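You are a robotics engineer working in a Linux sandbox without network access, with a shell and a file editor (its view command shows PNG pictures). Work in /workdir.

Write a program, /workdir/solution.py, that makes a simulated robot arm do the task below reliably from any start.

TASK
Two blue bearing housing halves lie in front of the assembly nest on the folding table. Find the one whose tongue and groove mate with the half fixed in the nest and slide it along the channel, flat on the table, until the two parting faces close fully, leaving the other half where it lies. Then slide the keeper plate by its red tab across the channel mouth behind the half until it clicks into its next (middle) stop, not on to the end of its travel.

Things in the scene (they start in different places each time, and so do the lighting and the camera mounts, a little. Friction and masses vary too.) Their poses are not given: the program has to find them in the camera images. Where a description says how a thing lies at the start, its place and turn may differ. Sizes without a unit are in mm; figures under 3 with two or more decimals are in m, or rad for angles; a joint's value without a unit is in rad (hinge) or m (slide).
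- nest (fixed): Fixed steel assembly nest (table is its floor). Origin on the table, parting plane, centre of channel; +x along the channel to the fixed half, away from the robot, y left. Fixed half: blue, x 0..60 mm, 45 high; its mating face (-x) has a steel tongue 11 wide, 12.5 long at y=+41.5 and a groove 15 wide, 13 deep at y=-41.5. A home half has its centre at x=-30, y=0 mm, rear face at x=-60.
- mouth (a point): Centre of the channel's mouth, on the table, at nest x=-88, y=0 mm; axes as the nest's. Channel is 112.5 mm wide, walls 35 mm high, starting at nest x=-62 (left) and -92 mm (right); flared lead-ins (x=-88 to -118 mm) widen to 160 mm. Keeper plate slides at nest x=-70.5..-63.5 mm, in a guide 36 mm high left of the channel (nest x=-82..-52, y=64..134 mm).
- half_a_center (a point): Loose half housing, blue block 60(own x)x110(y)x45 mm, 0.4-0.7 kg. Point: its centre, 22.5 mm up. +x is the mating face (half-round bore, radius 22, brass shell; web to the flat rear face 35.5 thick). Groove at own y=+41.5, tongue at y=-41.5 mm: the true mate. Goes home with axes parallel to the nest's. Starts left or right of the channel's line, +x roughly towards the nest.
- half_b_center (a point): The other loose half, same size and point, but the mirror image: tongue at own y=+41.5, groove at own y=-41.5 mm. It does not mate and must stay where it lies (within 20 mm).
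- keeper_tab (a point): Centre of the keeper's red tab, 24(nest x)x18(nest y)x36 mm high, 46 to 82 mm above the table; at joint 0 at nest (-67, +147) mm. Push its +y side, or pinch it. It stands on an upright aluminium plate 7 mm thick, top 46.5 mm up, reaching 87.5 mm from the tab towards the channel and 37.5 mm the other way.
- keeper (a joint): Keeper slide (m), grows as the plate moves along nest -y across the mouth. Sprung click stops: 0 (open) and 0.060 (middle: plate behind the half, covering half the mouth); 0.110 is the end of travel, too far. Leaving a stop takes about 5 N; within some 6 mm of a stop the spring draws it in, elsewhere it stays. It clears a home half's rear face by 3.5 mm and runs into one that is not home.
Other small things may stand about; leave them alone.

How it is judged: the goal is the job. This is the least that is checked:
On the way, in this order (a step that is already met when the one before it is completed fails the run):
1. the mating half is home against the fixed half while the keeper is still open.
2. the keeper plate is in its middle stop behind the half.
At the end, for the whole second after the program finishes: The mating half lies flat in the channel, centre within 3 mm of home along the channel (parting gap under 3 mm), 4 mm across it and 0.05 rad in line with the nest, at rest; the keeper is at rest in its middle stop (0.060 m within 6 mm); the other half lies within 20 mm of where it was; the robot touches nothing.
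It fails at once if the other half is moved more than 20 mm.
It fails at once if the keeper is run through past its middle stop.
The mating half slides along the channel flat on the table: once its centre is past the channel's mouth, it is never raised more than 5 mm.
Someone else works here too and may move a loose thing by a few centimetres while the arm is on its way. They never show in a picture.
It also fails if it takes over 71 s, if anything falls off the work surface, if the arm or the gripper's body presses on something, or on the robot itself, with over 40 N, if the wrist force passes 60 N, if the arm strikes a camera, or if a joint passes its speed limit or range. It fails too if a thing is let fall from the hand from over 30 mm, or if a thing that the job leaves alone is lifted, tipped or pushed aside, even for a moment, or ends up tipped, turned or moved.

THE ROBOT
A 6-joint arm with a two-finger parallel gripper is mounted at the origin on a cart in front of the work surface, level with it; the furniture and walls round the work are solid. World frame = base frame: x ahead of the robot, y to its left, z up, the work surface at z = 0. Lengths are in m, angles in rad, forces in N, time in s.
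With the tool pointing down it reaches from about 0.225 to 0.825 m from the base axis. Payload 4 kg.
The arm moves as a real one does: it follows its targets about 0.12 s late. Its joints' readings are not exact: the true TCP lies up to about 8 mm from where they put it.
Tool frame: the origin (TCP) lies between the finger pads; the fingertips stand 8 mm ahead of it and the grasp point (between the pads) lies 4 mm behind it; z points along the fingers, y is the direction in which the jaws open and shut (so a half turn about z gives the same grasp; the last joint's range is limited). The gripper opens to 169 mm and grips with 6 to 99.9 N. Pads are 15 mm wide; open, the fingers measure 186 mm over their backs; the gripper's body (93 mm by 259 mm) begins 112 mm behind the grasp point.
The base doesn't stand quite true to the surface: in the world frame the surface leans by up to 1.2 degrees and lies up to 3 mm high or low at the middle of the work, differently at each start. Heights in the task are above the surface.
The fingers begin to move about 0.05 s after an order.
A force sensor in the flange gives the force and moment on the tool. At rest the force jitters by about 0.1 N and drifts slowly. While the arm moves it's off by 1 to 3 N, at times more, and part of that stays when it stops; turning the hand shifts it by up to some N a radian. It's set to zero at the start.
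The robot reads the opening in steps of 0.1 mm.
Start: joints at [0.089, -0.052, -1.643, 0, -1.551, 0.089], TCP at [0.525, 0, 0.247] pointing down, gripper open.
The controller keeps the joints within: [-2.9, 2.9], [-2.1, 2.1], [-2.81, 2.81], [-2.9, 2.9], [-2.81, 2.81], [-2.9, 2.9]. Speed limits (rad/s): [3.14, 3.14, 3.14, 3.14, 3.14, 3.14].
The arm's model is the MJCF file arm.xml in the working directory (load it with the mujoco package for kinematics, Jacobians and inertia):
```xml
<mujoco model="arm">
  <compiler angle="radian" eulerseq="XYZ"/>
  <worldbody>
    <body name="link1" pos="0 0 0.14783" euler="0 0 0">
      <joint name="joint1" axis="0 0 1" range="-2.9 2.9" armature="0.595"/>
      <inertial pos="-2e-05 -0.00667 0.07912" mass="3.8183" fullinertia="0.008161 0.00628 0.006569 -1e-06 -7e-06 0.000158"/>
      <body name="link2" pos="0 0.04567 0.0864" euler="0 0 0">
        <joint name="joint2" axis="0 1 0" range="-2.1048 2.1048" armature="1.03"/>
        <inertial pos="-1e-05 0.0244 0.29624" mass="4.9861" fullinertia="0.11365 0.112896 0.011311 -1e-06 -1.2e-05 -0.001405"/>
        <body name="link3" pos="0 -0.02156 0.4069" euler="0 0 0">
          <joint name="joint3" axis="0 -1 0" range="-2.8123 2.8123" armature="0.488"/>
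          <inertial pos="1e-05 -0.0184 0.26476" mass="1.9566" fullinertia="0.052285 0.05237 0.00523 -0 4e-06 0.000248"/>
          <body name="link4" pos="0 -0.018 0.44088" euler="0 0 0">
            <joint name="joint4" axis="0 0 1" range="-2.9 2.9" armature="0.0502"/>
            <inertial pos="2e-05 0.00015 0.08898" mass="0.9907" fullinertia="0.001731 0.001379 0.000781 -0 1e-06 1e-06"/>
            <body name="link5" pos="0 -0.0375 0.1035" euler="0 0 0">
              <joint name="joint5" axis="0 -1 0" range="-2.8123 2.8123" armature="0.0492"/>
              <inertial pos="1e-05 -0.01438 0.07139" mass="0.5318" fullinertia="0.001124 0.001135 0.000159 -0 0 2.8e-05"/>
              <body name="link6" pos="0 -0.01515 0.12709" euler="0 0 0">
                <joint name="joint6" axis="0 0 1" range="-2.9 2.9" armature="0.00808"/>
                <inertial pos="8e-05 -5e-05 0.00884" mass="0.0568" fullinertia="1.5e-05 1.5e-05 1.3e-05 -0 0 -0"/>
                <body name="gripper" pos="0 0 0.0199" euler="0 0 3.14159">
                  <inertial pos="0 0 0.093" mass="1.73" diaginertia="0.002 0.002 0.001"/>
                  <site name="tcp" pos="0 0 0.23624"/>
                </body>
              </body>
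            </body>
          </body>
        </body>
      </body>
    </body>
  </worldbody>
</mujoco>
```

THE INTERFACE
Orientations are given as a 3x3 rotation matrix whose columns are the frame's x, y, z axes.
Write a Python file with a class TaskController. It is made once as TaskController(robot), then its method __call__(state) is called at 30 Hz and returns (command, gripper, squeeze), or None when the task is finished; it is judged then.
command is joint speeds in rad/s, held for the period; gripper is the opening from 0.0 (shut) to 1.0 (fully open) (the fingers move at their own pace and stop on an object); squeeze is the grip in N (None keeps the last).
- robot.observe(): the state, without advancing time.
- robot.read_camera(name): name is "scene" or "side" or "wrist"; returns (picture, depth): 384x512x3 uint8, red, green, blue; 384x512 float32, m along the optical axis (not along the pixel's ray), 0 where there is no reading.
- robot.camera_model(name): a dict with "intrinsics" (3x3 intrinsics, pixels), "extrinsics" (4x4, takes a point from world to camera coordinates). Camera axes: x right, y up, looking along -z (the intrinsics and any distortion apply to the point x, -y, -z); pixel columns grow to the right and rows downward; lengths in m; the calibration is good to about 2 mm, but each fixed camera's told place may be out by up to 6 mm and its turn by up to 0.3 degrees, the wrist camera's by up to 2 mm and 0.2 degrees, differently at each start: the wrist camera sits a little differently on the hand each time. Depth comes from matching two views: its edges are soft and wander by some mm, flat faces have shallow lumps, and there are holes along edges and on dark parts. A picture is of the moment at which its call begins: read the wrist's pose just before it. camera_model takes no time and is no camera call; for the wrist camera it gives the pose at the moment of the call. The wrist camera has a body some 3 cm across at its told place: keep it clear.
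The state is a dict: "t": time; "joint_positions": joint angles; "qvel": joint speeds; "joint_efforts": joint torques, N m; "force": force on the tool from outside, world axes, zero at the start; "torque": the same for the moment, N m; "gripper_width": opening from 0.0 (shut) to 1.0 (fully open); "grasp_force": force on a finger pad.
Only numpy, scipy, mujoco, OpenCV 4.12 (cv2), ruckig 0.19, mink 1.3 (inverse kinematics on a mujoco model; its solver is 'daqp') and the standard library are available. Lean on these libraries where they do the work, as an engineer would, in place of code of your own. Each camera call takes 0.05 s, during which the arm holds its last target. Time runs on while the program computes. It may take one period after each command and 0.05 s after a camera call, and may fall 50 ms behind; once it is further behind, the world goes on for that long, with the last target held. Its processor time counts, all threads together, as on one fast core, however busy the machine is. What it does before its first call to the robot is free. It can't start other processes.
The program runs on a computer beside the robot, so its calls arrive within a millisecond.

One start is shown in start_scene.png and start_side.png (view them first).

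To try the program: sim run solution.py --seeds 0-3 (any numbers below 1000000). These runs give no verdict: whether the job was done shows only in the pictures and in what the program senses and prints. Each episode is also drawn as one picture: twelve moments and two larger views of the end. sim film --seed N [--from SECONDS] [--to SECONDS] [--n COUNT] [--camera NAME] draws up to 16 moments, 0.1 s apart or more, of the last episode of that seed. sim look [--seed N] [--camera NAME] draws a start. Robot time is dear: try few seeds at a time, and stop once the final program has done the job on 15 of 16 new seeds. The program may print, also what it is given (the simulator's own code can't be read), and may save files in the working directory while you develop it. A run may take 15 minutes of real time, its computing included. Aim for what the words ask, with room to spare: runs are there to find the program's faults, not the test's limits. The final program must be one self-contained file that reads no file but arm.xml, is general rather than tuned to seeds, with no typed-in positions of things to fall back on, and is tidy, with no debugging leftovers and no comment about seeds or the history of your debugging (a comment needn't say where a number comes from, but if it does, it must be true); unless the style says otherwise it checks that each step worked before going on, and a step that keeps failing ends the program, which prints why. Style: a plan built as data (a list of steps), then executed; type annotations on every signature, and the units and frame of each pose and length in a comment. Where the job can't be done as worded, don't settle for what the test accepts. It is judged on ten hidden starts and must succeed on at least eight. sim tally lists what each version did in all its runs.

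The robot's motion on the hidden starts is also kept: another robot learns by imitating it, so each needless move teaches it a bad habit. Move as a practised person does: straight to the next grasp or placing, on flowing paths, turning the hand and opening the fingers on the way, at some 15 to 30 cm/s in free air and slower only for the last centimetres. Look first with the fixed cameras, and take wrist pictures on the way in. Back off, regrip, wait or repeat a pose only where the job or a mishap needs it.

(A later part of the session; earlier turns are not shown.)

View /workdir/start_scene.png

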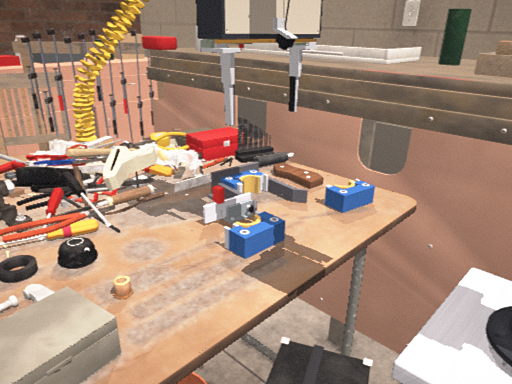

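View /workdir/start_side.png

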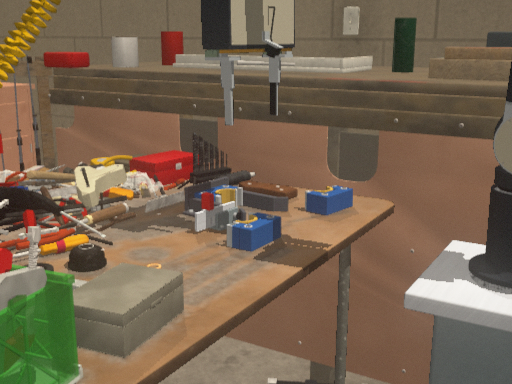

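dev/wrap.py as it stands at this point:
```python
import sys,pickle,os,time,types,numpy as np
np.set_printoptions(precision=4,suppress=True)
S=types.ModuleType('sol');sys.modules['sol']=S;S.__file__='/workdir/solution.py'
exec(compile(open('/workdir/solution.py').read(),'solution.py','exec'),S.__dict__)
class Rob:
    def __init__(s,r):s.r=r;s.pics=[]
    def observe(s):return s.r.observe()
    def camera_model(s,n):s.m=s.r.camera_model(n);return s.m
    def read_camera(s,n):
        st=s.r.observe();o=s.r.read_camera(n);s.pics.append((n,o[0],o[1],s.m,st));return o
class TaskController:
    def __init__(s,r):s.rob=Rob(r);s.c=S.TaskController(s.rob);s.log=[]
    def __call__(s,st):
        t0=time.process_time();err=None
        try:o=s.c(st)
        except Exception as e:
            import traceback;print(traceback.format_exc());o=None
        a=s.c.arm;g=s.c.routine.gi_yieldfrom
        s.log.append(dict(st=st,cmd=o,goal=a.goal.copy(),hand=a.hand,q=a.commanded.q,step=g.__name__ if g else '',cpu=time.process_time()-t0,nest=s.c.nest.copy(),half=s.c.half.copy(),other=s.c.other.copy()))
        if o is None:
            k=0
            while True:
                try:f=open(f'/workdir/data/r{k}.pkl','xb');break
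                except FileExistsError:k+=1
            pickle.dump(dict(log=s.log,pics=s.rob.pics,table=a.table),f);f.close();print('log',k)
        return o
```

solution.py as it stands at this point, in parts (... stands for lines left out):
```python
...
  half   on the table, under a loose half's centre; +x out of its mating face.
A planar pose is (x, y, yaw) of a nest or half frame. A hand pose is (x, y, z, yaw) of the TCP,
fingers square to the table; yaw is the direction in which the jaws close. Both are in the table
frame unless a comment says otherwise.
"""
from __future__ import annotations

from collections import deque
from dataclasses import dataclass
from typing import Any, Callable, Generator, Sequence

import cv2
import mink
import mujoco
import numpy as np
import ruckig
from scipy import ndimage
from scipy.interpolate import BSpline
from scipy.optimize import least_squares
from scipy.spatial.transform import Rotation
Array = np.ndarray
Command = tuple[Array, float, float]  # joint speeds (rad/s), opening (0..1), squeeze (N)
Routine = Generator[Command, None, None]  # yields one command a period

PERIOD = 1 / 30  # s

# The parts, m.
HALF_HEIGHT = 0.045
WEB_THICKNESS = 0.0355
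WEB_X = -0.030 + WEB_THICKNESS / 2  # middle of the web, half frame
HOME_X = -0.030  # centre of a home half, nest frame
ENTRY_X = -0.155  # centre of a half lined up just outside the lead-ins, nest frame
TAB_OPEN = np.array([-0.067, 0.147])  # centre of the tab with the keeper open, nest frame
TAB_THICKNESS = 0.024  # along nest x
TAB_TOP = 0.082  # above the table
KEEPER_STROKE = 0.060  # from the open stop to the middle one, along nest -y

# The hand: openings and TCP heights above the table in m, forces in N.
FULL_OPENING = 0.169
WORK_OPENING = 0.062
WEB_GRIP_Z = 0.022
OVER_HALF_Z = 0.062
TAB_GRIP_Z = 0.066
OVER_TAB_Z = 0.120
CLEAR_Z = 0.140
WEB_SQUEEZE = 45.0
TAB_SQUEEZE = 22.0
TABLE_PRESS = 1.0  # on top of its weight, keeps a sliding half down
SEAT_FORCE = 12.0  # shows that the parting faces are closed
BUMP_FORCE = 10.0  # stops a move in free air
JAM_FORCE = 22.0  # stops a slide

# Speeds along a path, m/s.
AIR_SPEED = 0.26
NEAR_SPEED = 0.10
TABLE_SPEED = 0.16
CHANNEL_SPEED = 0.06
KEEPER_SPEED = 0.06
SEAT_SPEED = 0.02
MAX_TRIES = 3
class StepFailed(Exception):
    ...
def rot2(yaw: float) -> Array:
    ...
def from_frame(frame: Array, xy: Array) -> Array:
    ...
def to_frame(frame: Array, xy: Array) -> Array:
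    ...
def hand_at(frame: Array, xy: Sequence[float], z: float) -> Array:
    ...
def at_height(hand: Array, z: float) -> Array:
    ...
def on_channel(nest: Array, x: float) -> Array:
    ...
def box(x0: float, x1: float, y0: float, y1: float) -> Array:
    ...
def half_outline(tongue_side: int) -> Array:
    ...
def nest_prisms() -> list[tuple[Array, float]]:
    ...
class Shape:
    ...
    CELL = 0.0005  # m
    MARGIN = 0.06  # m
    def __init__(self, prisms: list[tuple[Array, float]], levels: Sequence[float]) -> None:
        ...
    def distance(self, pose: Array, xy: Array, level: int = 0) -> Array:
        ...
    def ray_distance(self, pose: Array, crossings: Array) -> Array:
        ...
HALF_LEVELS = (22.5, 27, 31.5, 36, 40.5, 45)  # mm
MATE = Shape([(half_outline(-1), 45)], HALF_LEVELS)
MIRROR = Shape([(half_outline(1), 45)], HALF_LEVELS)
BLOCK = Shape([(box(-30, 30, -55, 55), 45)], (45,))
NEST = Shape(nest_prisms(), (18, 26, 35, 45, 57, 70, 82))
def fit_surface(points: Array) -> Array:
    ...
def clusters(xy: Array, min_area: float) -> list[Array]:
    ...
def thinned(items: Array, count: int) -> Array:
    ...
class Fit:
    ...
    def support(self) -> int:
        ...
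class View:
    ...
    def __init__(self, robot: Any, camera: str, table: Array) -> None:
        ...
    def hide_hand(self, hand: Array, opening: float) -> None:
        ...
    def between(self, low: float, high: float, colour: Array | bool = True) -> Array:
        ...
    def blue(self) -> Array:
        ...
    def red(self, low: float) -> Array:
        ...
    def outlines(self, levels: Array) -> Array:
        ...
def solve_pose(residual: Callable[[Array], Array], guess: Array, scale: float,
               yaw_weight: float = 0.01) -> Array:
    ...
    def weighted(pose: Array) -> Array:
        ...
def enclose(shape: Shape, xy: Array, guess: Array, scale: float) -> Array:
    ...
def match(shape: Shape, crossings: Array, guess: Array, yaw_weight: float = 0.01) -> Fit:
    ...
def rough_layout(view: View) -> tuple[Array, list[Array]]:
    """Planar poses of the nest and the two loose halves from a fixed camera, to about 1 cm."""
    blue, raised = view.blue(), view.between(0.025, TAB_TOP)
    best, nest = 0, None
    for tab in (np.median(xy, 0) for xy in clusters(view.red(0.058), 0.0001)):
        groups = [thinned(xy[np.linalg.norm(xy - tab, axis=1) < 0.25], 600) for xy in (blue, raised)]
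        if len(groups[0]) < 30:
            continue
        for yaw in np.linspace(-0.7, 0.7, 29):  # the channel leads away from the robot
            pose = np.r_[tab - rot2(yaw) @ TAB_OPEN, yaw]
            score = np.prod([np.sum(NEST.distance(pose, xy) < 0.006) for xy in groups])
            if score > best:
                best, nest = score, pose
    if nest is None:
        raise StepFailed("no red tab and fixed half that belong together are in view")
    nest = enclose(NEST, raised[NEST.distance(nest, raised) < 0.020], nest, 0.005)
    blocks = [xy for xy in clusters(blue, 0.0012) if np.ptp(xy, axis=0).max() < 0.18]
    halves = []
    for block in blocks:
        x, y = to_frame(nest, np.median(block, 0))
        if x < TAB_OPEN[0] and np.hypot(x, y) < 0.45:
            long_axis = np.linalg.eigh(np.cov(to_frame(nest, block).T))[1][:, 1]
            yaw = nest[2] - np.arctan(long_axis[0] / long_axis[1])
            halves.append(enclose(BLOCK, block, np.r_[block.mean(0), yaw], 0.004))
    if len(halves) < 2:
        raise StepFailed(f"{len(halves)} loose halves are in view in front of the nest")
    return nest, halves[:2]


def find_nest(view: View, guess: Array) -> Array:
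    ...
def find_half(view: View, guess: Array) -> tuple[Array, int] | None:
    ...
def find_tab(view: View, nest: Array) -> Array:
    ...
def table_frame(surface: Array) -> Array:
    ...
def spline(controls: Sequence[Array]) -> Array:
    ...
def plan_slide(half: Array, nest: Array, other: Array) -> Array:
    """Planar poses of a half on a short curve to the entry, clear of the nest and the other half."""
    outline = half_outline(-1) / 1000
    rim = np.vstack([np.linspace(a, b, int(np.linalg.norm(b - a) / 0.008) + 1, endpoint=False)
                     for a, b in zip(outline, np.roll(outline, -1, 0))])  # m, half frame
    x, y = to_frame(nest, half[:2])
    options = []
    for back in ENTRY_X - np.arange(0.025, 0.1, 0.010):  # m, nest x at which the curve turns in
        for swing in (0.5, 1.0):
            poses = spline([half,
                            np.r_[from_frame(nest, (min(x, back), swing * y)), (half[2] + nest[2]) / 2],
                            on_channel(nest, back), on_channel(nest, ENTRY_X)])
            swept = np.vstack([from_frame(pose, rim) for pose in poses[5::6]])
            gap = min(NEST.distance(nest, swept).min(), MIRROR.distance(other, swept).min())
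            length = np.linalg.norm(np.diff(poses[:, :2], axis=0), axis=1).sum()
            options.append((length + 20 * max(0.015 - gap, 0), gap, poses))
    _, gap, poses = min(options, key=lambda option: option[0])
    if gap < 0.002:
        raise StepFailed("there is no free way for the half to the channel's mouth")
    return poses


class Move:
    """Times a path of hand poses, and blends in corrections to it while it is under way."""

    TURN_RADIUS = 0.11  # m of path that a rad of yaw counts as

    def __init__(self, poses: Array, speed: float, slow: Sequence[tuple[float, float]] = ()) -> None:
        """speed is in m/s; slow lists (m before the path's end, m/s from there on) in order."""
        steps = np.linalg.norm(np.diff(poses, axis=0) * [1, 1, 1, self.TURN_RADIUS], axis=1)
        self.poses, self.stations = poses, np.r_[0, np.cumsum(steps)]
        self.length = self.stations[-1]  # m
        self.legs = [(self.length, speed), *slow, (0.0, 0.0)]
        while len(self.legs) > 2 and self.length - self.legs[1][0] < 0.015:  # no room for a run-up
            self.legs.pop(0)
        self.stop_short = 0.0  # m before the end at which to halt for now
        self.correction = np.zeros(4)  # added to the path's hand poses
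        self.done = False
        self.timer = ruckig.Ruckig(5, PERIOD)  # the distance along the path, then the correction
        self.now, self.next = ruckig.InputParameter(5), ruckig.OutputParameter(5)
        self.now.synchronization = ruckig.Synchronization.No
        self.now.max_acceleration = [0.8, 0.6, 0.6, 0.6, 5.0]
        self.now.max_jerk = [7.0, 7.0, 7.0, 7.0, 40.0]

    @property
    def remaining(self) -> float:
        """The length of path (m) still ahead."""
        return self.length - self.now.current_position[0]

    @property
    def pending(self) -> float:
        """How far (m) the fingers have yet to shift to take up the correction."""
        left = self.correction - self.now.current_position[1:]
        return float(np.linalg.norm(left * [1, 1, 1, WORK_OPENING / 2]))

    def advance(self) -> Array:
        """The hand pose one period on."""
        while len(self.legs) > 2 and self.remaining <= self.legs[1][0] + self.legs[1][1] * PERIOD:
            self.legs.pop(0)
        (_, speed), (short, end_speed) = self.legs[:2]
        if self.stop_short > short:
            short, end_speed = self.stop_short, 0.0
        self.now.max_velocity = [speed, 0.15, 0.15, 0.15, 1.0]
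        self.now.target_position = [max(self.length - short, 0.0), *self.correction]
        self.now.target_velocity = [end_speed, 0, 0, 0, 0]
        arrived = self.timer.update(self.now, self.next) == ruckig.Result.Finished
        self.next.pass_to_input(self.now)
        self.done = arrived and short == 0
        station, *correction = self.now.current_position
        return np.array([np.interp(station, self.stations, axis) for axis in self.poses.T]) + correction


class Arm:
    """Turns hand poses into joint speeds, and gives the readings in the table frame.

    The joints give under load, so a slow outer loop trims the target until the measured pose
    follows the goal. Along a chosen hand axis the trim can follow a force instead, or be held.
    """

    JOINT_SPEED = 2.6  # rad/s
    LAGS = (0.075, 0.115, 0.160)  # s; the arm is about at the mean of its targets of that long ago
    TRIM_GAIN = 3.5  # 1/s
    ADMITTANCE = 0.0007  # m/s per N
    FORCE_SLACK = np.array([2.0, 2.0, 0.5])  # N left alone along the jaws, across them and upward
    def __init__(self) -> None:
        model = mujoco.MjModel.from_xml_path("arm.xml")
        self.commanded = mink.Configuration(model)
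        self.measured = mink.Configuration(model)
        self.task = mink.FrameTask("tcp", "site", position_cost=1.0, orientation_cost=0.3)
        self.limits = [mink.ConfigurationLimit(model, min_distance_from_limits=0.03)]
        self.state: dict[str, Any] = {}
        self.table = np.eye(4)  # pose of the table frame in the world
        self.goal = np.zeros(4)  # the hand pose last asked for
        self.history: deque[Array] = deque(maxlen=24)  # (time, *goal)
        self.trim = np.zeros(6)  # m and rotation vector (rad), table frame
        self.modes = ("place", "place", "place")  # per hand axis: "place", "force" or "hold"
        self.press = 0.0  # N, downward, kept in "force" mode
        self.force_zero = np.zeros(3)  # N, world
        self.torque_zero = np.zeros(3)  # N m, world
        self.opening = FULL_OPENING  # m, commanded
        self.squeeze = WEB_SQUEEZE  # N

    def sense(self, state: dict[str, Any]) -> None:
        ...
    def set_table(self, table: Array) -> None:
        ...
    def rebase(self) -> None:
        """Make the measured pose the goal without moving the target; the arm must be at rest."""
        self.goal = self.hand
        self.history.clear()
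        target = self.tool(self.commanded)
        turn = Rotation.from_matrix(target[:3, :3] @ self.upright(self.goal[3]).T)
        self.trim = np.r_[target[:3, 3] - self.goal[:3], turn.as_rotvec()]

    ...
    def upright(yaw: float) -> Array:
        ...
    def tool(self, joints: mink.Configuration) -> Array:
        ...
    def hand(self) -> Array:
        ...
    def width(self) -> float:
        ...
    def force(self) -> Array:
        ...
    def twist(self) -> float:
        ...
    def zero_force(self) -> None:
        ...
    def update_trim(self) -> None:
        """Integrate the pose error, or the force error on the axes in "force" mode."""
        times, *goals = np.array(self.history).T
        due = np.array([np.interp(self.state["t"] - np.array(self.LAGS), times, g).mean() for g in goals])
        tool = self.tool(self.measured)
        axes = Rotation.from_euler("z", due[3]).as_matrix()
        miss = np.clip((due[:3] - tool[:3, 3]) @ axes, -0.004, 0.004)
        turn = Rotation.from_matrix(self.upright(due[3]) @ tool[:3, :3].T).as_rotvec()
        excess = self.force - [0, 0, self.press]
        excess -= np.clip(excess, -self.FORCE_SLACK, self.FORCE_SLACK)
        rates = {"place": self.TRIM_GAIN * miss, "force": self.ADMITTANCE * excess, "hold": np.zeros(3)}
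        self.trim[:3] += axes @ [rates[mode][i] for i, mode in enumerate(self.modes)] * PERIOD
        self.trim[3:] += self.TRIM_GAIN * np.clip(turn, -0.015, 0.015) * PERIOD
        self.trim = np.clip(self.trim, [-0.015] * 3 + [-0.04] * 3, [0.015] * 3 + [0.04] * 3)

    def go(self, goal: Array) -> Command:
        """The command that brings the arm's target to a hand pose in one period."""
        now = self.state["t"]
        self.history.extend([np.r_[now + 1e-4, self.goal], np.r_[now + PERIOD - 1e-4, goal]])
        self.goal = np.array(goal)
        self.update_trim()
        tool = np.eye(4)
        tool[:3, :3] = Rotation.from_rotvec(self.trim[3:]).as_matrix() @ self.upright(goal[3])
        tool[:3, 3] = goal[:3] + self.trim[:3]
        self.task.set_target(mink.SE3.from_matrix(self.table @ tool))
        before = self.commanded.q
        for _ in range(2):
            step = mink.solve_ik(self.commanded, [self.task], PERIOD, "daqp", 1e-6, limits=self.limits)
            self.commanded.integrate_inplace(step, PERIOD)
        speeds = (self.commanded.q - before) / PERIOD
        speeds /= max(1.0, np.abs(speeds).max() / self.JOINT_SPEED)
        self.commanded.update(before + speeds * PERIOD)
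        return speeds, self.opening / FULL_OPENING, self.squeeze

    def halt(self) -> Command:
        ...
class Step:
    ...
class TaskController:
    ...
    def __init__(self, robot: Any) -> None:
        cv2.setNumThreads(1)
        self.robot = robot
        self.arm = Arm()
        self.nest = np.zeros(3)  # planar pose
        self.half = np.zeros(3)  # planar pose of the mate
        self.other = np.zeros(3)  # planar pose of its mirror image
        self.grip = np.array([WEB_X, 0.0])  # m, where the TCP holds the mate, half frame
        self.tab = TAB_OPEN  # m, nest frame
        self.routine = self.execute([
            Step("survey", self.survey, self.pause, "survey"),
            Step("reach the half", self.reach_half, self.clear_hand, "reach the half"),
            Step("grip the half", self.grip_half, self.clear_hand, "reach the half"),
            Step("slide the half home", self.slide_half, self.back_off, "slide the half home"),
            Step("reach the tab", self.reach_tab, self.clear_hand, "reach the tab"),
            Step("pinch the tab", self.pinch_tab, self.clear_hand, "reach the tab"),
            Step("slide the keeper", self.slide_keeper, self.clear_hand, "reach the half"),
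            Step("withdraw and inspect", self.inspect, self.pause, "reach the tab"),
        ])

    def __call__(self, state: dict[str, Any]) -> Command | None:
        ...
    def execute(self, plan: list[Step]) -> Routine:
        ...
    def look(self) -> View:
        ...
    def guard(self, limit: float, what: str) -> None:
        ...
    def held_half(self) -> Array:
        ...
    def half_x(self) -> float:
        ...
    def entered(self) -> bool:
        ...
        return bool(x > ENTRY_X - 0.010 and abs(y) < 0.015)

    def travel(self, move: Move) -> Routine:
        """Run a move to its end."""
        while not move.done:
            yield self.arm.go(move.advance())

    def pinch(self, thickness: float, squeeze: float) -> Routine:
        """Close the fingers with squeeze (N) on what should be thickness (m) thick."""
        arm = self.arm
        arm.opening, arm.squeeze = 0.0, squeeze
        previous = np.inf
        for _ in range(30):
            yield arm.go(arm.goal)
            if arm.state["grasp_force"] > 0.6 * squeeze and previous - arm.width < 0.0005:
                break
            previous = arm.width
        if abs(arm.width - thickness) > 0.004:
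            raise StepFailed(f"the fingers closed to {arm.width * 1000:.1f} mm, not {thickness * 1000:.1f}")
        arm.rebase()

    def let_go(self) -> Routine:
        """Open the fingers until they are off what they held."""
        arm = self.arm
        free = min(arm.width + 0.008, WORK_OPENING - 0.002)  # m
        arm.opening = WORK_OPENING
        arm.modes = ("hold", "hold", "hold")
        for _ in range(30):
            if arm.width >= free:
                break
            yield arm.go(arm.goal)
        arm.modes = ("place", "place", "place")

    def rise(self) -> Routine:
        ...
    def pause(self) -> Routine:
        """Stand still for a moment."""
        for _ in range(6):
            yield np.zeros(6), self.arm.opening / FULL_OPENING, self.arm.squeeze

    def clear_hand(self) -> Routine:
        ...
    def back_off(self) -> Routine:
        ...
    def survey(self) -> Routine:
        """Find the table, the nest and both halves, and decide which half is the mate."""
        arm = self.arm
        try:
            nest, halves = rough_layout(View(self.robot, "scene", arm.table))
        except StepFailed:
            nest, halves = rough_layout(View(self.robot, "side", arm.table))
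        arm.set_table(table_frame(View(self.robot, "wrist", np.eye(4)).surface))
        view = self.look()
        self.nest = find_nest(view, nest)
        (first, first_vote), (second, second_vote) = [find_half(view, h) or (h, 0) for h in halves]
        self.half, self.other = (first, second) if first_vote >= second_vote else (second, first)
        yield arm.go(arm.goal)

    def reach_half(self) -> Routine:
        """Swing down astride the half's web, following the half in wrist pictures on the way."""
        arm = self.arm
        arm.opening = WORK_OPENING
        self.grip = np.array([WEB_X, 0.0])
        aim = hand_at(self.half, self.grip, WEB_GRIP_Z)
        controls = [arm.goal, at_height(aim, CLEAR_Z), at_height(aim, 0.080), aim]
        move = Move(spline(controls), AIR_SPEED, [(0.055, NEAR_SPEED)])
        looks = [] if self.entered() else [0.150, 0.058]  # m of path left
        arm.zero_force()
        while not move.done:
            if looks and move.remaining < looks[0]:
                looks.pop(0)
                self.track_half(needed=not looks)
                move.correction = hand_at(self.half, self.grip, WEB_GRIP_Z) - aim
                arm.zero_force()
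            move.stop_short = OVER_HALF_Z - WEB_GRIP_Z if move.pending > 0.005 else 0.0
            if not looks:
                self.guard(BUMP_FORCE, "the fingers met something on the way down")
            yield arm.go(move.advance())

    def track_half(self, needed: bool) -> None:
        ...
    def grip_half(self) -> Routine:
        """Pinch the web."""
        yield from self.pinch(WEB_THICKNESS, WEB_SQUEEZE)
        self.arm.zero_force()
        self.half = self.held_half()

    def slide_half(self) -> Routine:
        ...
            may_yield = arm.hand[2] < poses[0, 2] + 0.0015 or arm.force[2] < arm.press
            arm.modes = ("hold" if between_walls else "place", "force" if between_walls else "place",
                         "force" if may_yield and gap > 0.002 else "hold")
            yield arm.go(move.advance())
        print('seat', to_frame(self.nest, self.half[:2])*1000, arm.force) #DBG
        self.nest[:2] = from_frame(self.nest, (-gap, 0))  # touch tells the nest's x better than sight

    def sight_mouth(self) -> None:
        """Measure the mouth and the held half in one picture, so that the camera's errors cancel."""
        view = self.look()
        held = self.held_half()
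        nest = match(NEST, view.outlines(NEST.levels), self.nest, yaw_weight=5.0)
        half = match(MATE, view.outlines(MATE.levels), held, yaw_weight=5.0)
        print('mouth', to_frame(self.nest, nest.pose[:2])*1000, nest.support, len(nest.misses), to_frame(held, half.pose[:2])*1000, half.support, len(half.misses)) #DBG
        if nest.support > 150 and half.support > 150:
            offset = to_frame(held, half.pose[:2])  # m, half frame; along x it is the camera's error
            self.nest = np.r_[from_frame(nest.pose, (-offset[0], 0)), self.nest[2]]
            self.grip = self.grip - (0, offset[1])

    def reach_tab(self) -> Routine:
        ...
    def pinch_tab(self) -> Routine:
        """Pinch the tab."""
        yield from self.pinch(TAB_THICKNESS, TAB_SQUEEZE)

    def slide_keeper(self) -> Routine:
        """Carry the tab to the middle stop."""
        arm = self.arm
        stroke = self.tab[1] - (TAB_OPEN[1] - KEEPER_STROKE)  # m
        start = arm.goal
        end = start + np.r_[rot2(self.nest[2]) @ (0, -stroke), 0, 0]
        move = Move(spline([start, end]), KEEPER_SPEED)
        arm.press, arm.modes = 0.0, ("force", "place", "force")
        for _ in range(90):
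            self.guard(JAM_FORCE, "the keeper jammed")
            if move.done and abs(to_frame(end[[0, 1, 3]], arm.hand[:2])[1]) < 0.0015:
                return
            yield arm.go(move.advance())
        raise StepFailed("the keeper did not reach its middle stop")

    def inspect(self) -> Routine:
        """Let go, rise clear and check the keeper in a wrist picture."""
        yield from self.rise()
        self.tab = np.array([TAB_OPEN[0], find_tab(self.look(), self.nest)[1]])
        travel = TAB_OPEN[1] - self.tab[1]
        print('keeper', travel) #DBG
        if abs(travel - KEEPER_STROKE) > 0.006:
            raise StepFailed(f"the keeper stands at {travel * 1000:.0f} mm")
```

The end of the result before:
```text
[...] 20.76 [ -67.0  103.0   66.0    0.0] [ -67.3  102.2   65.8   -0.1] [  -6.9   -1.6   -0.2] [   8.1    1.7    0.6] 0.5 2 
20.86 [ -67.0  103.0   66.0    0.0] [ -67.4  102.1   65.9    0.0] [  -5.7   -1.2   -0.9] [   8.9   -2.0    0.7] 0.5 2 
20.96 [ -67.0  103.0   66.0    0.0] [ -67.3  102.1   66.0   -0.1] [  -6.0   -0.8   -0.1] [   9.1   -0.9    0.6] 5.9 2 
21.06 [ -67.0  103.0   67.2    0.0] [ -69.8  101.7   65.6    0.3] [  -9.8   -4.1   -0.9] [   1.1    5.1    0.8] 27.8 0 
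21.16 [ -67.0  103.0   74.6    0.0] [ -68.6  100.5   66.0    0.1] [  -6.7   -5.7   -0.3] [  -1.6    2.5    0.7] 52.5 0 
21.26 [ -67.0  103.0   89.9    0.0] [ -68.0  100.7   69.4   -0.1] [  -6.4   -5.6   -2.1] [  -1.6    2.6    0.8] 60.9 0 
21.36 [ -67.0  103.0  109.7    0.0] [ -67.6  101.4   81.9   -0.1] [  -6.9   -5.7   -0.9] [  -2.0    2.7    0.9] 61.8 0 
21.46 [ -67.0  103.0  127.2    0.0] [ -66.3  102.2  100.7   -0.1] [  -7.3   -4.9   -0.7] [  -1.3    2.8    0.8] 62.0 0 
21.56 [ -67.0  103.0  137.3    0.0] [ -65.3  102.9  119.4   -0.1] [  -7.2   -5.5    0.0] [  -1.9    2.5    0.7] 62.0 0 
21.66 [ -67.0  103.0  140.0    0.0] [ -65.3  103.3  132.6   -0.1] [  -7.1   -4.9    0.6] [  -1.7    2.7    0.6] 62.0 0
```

```bash
cd /workdir; python - <<'E'
s=open('solution.py').read()
def rep(a,b):
    global s
    assert s.count(a)==1,(s.count(a),a)
    s=s.replace(a,b)
def between(a,b,new):
    global s
    i=s.index(a);j=s.index(b,i) if b else len(s)
    s=s[:i]+new+s[j:]
rep("OVER_TAB_Z = 0.120\nCLEAR_Z = 0.140","OVER_NEST_Z = 0.078\nCLEAR_Z = 0.125")
rep("WEB_SQUEEZE = 45.0\nTAB_SQUEEZE = 22.0\n","SQUEEZE = 45.0\n")
rep("TABLE_PRESS = 1.0","TABLE_PRESS = 1.5")
rep("JAM_FORCE = 22.0  # stops a slide","JAM_FORCE = 22.0  # stops the half's slide\nKEEPER_FORCE = 40.0  # stops the keeper's slide; its click stops can take 20 N and more")
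rep("        self.squeeze = WEB_SQUEEZE  # N\n","")
rep("return speeds, self.opening / FULL_OPENING, self.squeeze","return speeds, self.opening / FULL_OPENING, SQUEEZE")
rep("self.arm.opening / FULL_OPENING, self.arm.squeeze","self.arm.opening / FULL_OPENING, SQUEEZE")
rep('''def pinch(self, thickness: float, squeeze: float) -> Routine:
        """Close the fingers with squeeze (N) on what''','''def pinch(self, thickness: float) -> Routine:
        """Close the fingers on what''')
rep("arm.opening, arm.squeeze = 0.0, squeeze","arm.opening = 0.0")
rep("0.6 * squeeze","0.6 * SQUEEZE")
rep("WEB_THICKNESS, WEB_SQUEEZE","WEB_THICKNESS");rep("TAB_THICKNESS, TAB_SQUEEZE","TAB_THICKNESS")
rep("ADMITTANCE = 0.0007","ADMITTANCE = 0.0008")
between("        due = np.array([np.interp","        turn = Rot",'''        past = np.array([np.interp(self.state["t"] - np.array(self.LAGS), times, g) for g in goals]).T
        due, heading = past.mean(0), (past[0] - past[-1])[:3]
        tool = self.tool(self.measured)
        axes = Rotation.from_euler("z", due[3]).as_matrix()
        miss = due[:3] - tool[:3, 3]
        # Trailing along the path is harmless, and trimming it out would overshoot the next bend.
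        miss -= heading * (heading @ miss) / (heading @ heading + 0.001 ** 2)
        miss = np.clip(miss @ axes, -0.004, 0.004)
''')
rep('''        arm.modes = ("hold", "hold", "hold")
        for _ in range(30):
            if arm.width >= free:
                break
            yield arm.go(arm.goal)
''','''        arm.modes = ("hold", "hold", "hold")
        rest = arm.hand
        for _ in range(30):
            if arm.width >= free:
                break
            yield arm.go((arm.goal + rest) / 2)
''')
rep('"""Open the fingers until they are off what they held."""','"""Open the fingers until they are off what they held, easing any push meanwhile."""')
rep('''            Step("reach the tab", self.reach_tab, self.clear_hand, "reach the tab"),
            Step("pinch the tab", self.pinch_tab, self.clear_hand, "reach the tab"),
            Step("slide the keeper", self.slide_keeper, self.clear_hand, "reach the half"),
            Step("withdraw and inspect", self.inspect, self.pause, "reach the tab"),
''','''            Step("release the half", self.release_half, self.pause, "grip the half"),
            Step("reach the tab", self.reach_tab, self.refind_tab, "reach the tab"),
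            Step("pinch the tab", self.pinch_tab, self.refind_tab, "reach the tab"),
            Step("slide the keeper", self.slide_keeper, self.refind_tab, "reach the tab"),
            Step("withdraw", self.withdraw, self.pause, "reach the tab"),
''')
rep('''    # Steps.
''','''    def refind_tab(self) -> Routine:
        """Clear the hand and look where the tab stands now."""
        yield from self.clear_hand()
        with suppress(StepFailed):
            self.sight_tab()

    # Steps.
''')
rep("from collections import deque\n","from collections import deque\nfrom contextlib import suppress\n")
between("        try:\n            nest, halves","        arm.set_table",'''        try:
            self.overview = "scene"
            nest, self.sightings = rough_layout(View(self.robot, self.overview, arm.table))
        except StepFailed:
            self.overview = "side"
            nest, self.sightings = rough_layout(View(self.robot, self.overview, arm.table))
''')
rep("(first, first_vote), (second, second_vote) = [find_half(view, h) or (h, 0) for h in halves]","(first, first_vote), (second, second_vote) = [find_half(view, h) or (h, 0) for h in self.sightings]")
rep('''        self.grip = np.array([WEB_X, 0.0])  # m,''','''        self.overview = "scene"  # the fixed camera in use
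        self.sightings: list[Array] = []  # planar poses of both halves as that camera first saw them
        self.grip = np.array([WEB_X, 0.0])  # m,''')
rep('''        """Pinch the web."""
        yield from self.pinch(WEB_THICKNESS)
        self.arm.zero_force()
        self.half = self.held_half()
''','''        """Pinch the web, and see whether the other half still lies where it did."""
        yield from self.pinch(WEB_THICKNESS)
        self.arm.zero_force()
        self.half = self.held_half()
        before = min(self.sightings, key=lambda pose: np.linalg.norm(pose[:2] - self.other[:2]))
        blue = View(self.robot, self.overview, self.arm.table).blue()
        blue = blue[BLOCK.distance(before, blue) < 0.050]
        shift = enclose(BLOCK, blue, before, 0.008) - before
        print('other', shift*1000) #DBG
        if np.linalg.norm(shift[:2]) > 0.012:
            self.other = self.other + shift
            before += shift
''')
rep("controls = [arm.goal, at_height(aim, CLEAR_Z), at_height(aim, 0.080), aim]","controls = [arm.goal, at_height(aim, CLEAR_Z + 0.015), at_height(aim, OVER_NEST_Z), aim]")
between("    def sight_mouth","",'''    def sight_pair(self) -> tuple[Array, Array] | None:
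        """Planar poses of the nest and the mate from one wrist picture; None if either is unclear.

        The camera's own errors cancel between the two. So little of either shows that their
        known yaws are kept.
        """
        view = self.look()
        nest = match(NEST, view.outlines(NEST.levels), self.nest, yaw_weight=5.0)
        half = match(MATE, view.outlines(MATE.levels), self.held_half(), yaw_weight=5.0)
        print('pair', to_frame(self.nest, nest.pose[:2])*1000, nest.support, len(nest.misses), to_frame(self.held_half(), half.pose[:2])*1000, half.support, len(half.misses), to_frame(nest.pose, half.pose[:2])*1000) #DBG
        return (nest.pose, half.pose) if min(nest.support, half.support) > 150 else None

    def sight_mouth(self) -> None:
        """Correct the nest's pose, and the place of the grip, as the half lines up with the mouth."""
        pair = self.sight_pair()
        if pair:
            nest, half = pair
            along, across = to_frame(self.held_half(), half[:2])  # m, half frame
            # The pinch centres the web between the jaws, so any offset along them is the camera's.
            self.nest = np.r_[from_frame(nest, (-along, 0)), self.nest[2]]
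            self.grip = self.grip - (0, across)

    def release_half(self) -> Routine:
        """Let go, and check in a picture that the parting faces are closed."""
        yield from self.let_go()
        pair = self.sight_pair()
        if pair:
            gap = HOME_X - to_frame(pair[0], pair[1][:2])[0]
            if gap > 0.0025:
                raise StepFailed(f"the parting faces are {gap * 1000:.1f} mm apart")

    def reach_tab(self) -> Routine:
        """Lift the fingers over the nest and run them along the keeper to stand astride the tab."""
        arm = self.arm
        start, aim = arm.goal, hand_at(self.nest, self.tab, TAB_GRIP_Z)
        z = max(start[2], OVER_NEST_Z)
        in_line = hand_at(self.nest, (self.tab[0], to_frame(self.nest, (start + 2 * aim)[:2] / 3)[1]), z)
        move = Move(spline([start, at_height(start, z), in_line, aim]), AIR_SPEED)
        arm.zero_force()
        while not move.done:
            self.guard(BUMP_FORCE + 5, "the fingers met something on the way to the tab")
            yield arm.go(move.advance())

    def pinch_tab(self) -> Routine:
        """Pinch the tab."""
        yield from self.pinch(TAB_THICKNESS)

    def slide_keeper(self) -> Routine:
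        """Carry the tab to the middle stop, leaning further only while the click holds it back."""
        arm = self.arm
        across = np.r_[rot2(self.nest[2]) @ (0, -1), 0, 0]  # the keeper's way, as a hand pose step
        stop = arm.goal + across * (self.tab[1] - TAB_OPEN[1] + KEEPER_STROKE)
        move = Move(spline([arm.goal, stop]), KEEPER_SPEED)
        arm.press, arm.modes = 0.0, ("force", "hold", "force")
        lean = 0.0  # m by which the goal leads past the stop
        for _ in range(120):
            self.guard(KEEPER_FORCE, "the keeper jammed")
            short = (stop - arm.hand) @ across  # m
            if move.done and abs(short) < 0.004:  # well within the spring's reach
                return
            if move.done:
                lean += np.sign(short) * SEAT_SPEED * PERIOD
            yield arm.go(move.advance() + across * lean)
        raise StepFailed("the keeper did not reach its middle stop")

    def sight_tab(self) -> None:
        """Update the tab's place along its travel from a wrist picture."""
        self.tab = np.array([TAB_OPEN[0], find_tab(self.look(), self.nest)[1]])

    def withdraw(self) -> Routine:
        """Let go, rise clear and check the keeper in a picture."""
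        yield from self.rise()
        self.sight_tab()
        travel = TAB_OPEN[1] - self.tab[1]  # m
        print('keeper', travel) #DBG
        if abs(travel - KEEPER_STROKE) > 0.006:
            raise StepFailed(f"the keeper stands at {travel * 1000:.0f} mm")
''') if False else None
i=s.index("    def sight_mouth")
open('/tmp/head.py','w').write(s[:i])
E
cat /tmp/head.py - > solution.py <<'E'
    def sight_pair(self) -> tuple[Array, Array] | None:
        """Planar poses of the nest and the mate from one wrist picture; None if either is unclear.

        The camera's own errors cancel between the two. So little of either shows that their
        known yaws are kept.
        """
        view = self.look()
        nest = match(NEST, view.outlines(NEST.levels), self.nest, yaw_weight=5.0)
        half = match(MATE, view.outlines(MATE.levels), self.held_half(), yaw_weight=5.0)
        print('pair', to_frame(self.nest, nest.pose[:2])*1000, nest.support, len(nest.misses), to_frame(self.held_half(), half.pose[:2])*1000, half.support, len(half.misses), to_frame(nest.pose, half.pose[:2])*1000) #DBG
        return (nest.pose, half.pose) if min(nest.support, half.support) > 150 else None

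    def sight_mouth(self) -> None:
        """Correct the nest's pose, and the place of the grip, as the half lines up with the mouth."""
        pair = self.sight_pair()
        if pair:
            nest, half = pair
            along, across = to_frame(self.held_half(), half[:2])  # m, half frame
            # The pinch centres the web between the jaws, so any offset along them is the camera's.
            self.nest = np.r_[from_frame(nest, (-along, 0)), self.nest[2]]
            self.grip = self.grip - (0, across)

    def release_half(self) -> Routine:
        """Let go, and check in a picture that the parting faces are closed."""
        yield from self.let_go()
        pair = self.sight_pair()
        if pair:
            gap = HOME_X - to_frame(pair[0], pair[1][:2])[0]
            if gap > 0.0025:
                raise StepFailed(f"the parting faces are {gap * 1000:.1f} mm apart")

    def reach_tab(self) -> Routine:
        """Lift the fingers over the nest and run them along the keeper to stand astride the tab."""
        arm = self.arm
        start, aim = arm.goal, hand_at(self.nest, self.tab, TAB_GRIP_Z)
        z = max(start[2], OVER_NEST_Z)
        y = (to_frame(self.nest, start[:2])[1] + 2 * self.tab[1]) / 3  # m, nest frame
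        in_line = hand_at(self.nest, (self.tab[0], y), z)
        move = Move(spline([start, at_height(start, z), in_line, aim]), AIR_SPEED)
        arm.zero_force()
        while not move.done:
            self.guard(BUMP_FORCE + 5, "the fingers met something on the way to the tab")
            yield arm.go(move.advance())

    def pinch_tab(self) -> Routine:
        """Pinch the tab."""
        yield from self.pinch(TAB_THICKNESS)

    def slide_keeper(self) -> Routine:
        """Carry the tab to the middle stop, leaning further only while the click holds it back."""
        arm = self.arm
        across = np.r_[rot2(self.nest[2]) @ (0, -1), 0, 0]  # the keeper's way, as a hand pose step
        stop = arm.goal + across * (self.tab[1] - TAB_OPEN[1] + KEEPER_STROKE)
        move = Move(spline([arm.goal, stop]), KEEPER_SPEED)
        arm.press, arm.modes = 0.0, ("force", "hold", "force")
        lean = 0.0  # m by which the goal leads past the stop
        for _ in range(120):
            self.guard(KEEPER_FORCE, "the keeper jammed")
            short = (stop - arm.hand) @ across  # m
            if move.done and abs(short) < 0.004:  # well within the spring's reach
                return
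            if move.done:
                lean += np.sign(short) * SEAT_SPEED * PERIOD
            yield arm.go(move.advance() + across * lean)
        raise StepFailed("the keeper did not reach its middle stop")

    def sight_tab(self) -> None:
        """Update the tab's place along its travel from a wrist picture."""
        self.tab = np.array([TAB_OPEN[0], find_tab(self.look(), self.nest)[1]])

    def withdraw(self) -> Routine:
        """Let go, rise clear and check the keeper in a picture."""
        yield from self.rise()
        self.sight_tab()
        travel = TAB_OPEN[1] - self.tab[1]  # m
        print('keeper', travel) #DBG
        if abs(travel - KEEPER_STROKE) > 0.006:
            raise StepFailed(f"the keeper stands at {travel * 1000:.0f} mm")
E
sim run dev/wrap.py --seeds 0-3; python dev/plot.py 3
```

View /workdir/pics/a.png

```text
seed 0: ran (11.71 s, 0.06 s of it while the program computed)
  peaks (forces smoothed over 0.04 s; joint_speed as a share of its limit): {'wrist_N': 19.62, 'joint_speed': 0.55}
  printed:
    track [-1.1536 -0.1889  4.4978] 141
    track [ -0.6535   0.5197 -19.3536] 110
    other [ 0.6997 -0.5801 20.2137]
    pair [-1.1603  1.2332] 676 680 [ 0.145  -0.1751] 682 682 [-155.4025   -0.4125]
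    seat [-29.2187  -0.8523] [-13.4723   2.7898   7.3288]
    pair [-0.0613 -0.3294] 1524 2487 [-4.6543  0.2999] 272 410 [-29.5362  -0.2718]
    keeper 0.05971827050937327
    Done: the half is home and the keeper is in its middle stop.
    log 4
seed 1: ran (9.58 s)
  peaks (forces smoothed over 0.04 s; joint_speed as a share of its limit): {'wrist_N': 28.57, 'joint_speed': 0.47}
  printed:
    track [-2.7045  0.4328 -4.3299] 137
    track [-0.1235 -0.4587 -2.5103] 103
    other [-22.9352  -9.0297 538.9718]
    pair [-3.0479  0.4553] 665 667 [-1.9215  0.4026] 670 672 [-160.3612    3.297 ]
    'slide the half home' failed at 5.5 s: the half jammed 59 mm from home (26 N)
    'slide the half home' failed at 6.4 s: the half jammed 64 mm from home (24 N)
    'slide the half home' failed at 7.2 s: the half jammed 68 mm from home (22 N)
    Giving up: 'slide the half home' failed 3 times.
    log 3
seed 2: ran (11.75 s)
  peaks (forces smoothed over 0.04 s; joint_speed as a share of its limit): {'wrist_N': 28.41, 'joint_speed': 0.47}
  printed:
    track [ 0.8452  1.5476 -1.0364] 149
    track [0.0379 0.2062 2.0505] 98
    other [ -21.5248    2.475  -183.7899]
    pair [-0.4466  1.5609] 665 667 [ 0.6516 -0.2391] 693 695 [-154.3689   -1.8359]
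    seat [-28.2961   0.4063] [-12.4513  -0.5338   6.0811]
    pair [-0.584   0.0459] 1572 2480 [-4.2583 -0.3455] 277 428 [-29.0659   0.1904]
    keeper 0.05969386505598666
    Done: the half is home and the keeper is in its middle stop.
    log 6
seed 3: ran (11.62 s)
  peaks (forces smoothed over 0.04 s; joint_speed as a share of its limit): {'wrist_N': 21.48, 'joint_speed': 0.43}
  printed:
    track [-0.5989  1.6691  0.2409] 137
    track [-0.5581  0.1558 -1.6203] 116
    other [ -12.3919   -7.1955 -158.3455]
    pair [-1.8075  2.3645] 665 665 [-0.9725  0.5442] 662 678 [-161.3459    2.9067]
    seat [-31.6313  -1.3923] [-12.4799   2.252    7.3677]
    pair [ 0.7422 -0.3005] 1605 2480 [-5.1648  0.5557] 398 543 [-31.2899  -0.787 ]
    keeper 0.059373767819487916
    Done: the half is home and the keeper is in its middle stop.
    log 5
seed 0 drawn, picture: /workdir/pics/film_13_0.png
seed 1 drawn, picture: /workdir/pics/film_13_1.png
seed 2 drawn, picture: /workdir/pics/film_13_2.png
seed 3 drawn, picture: /workdir/pics/film_13_3.png
4 run
```

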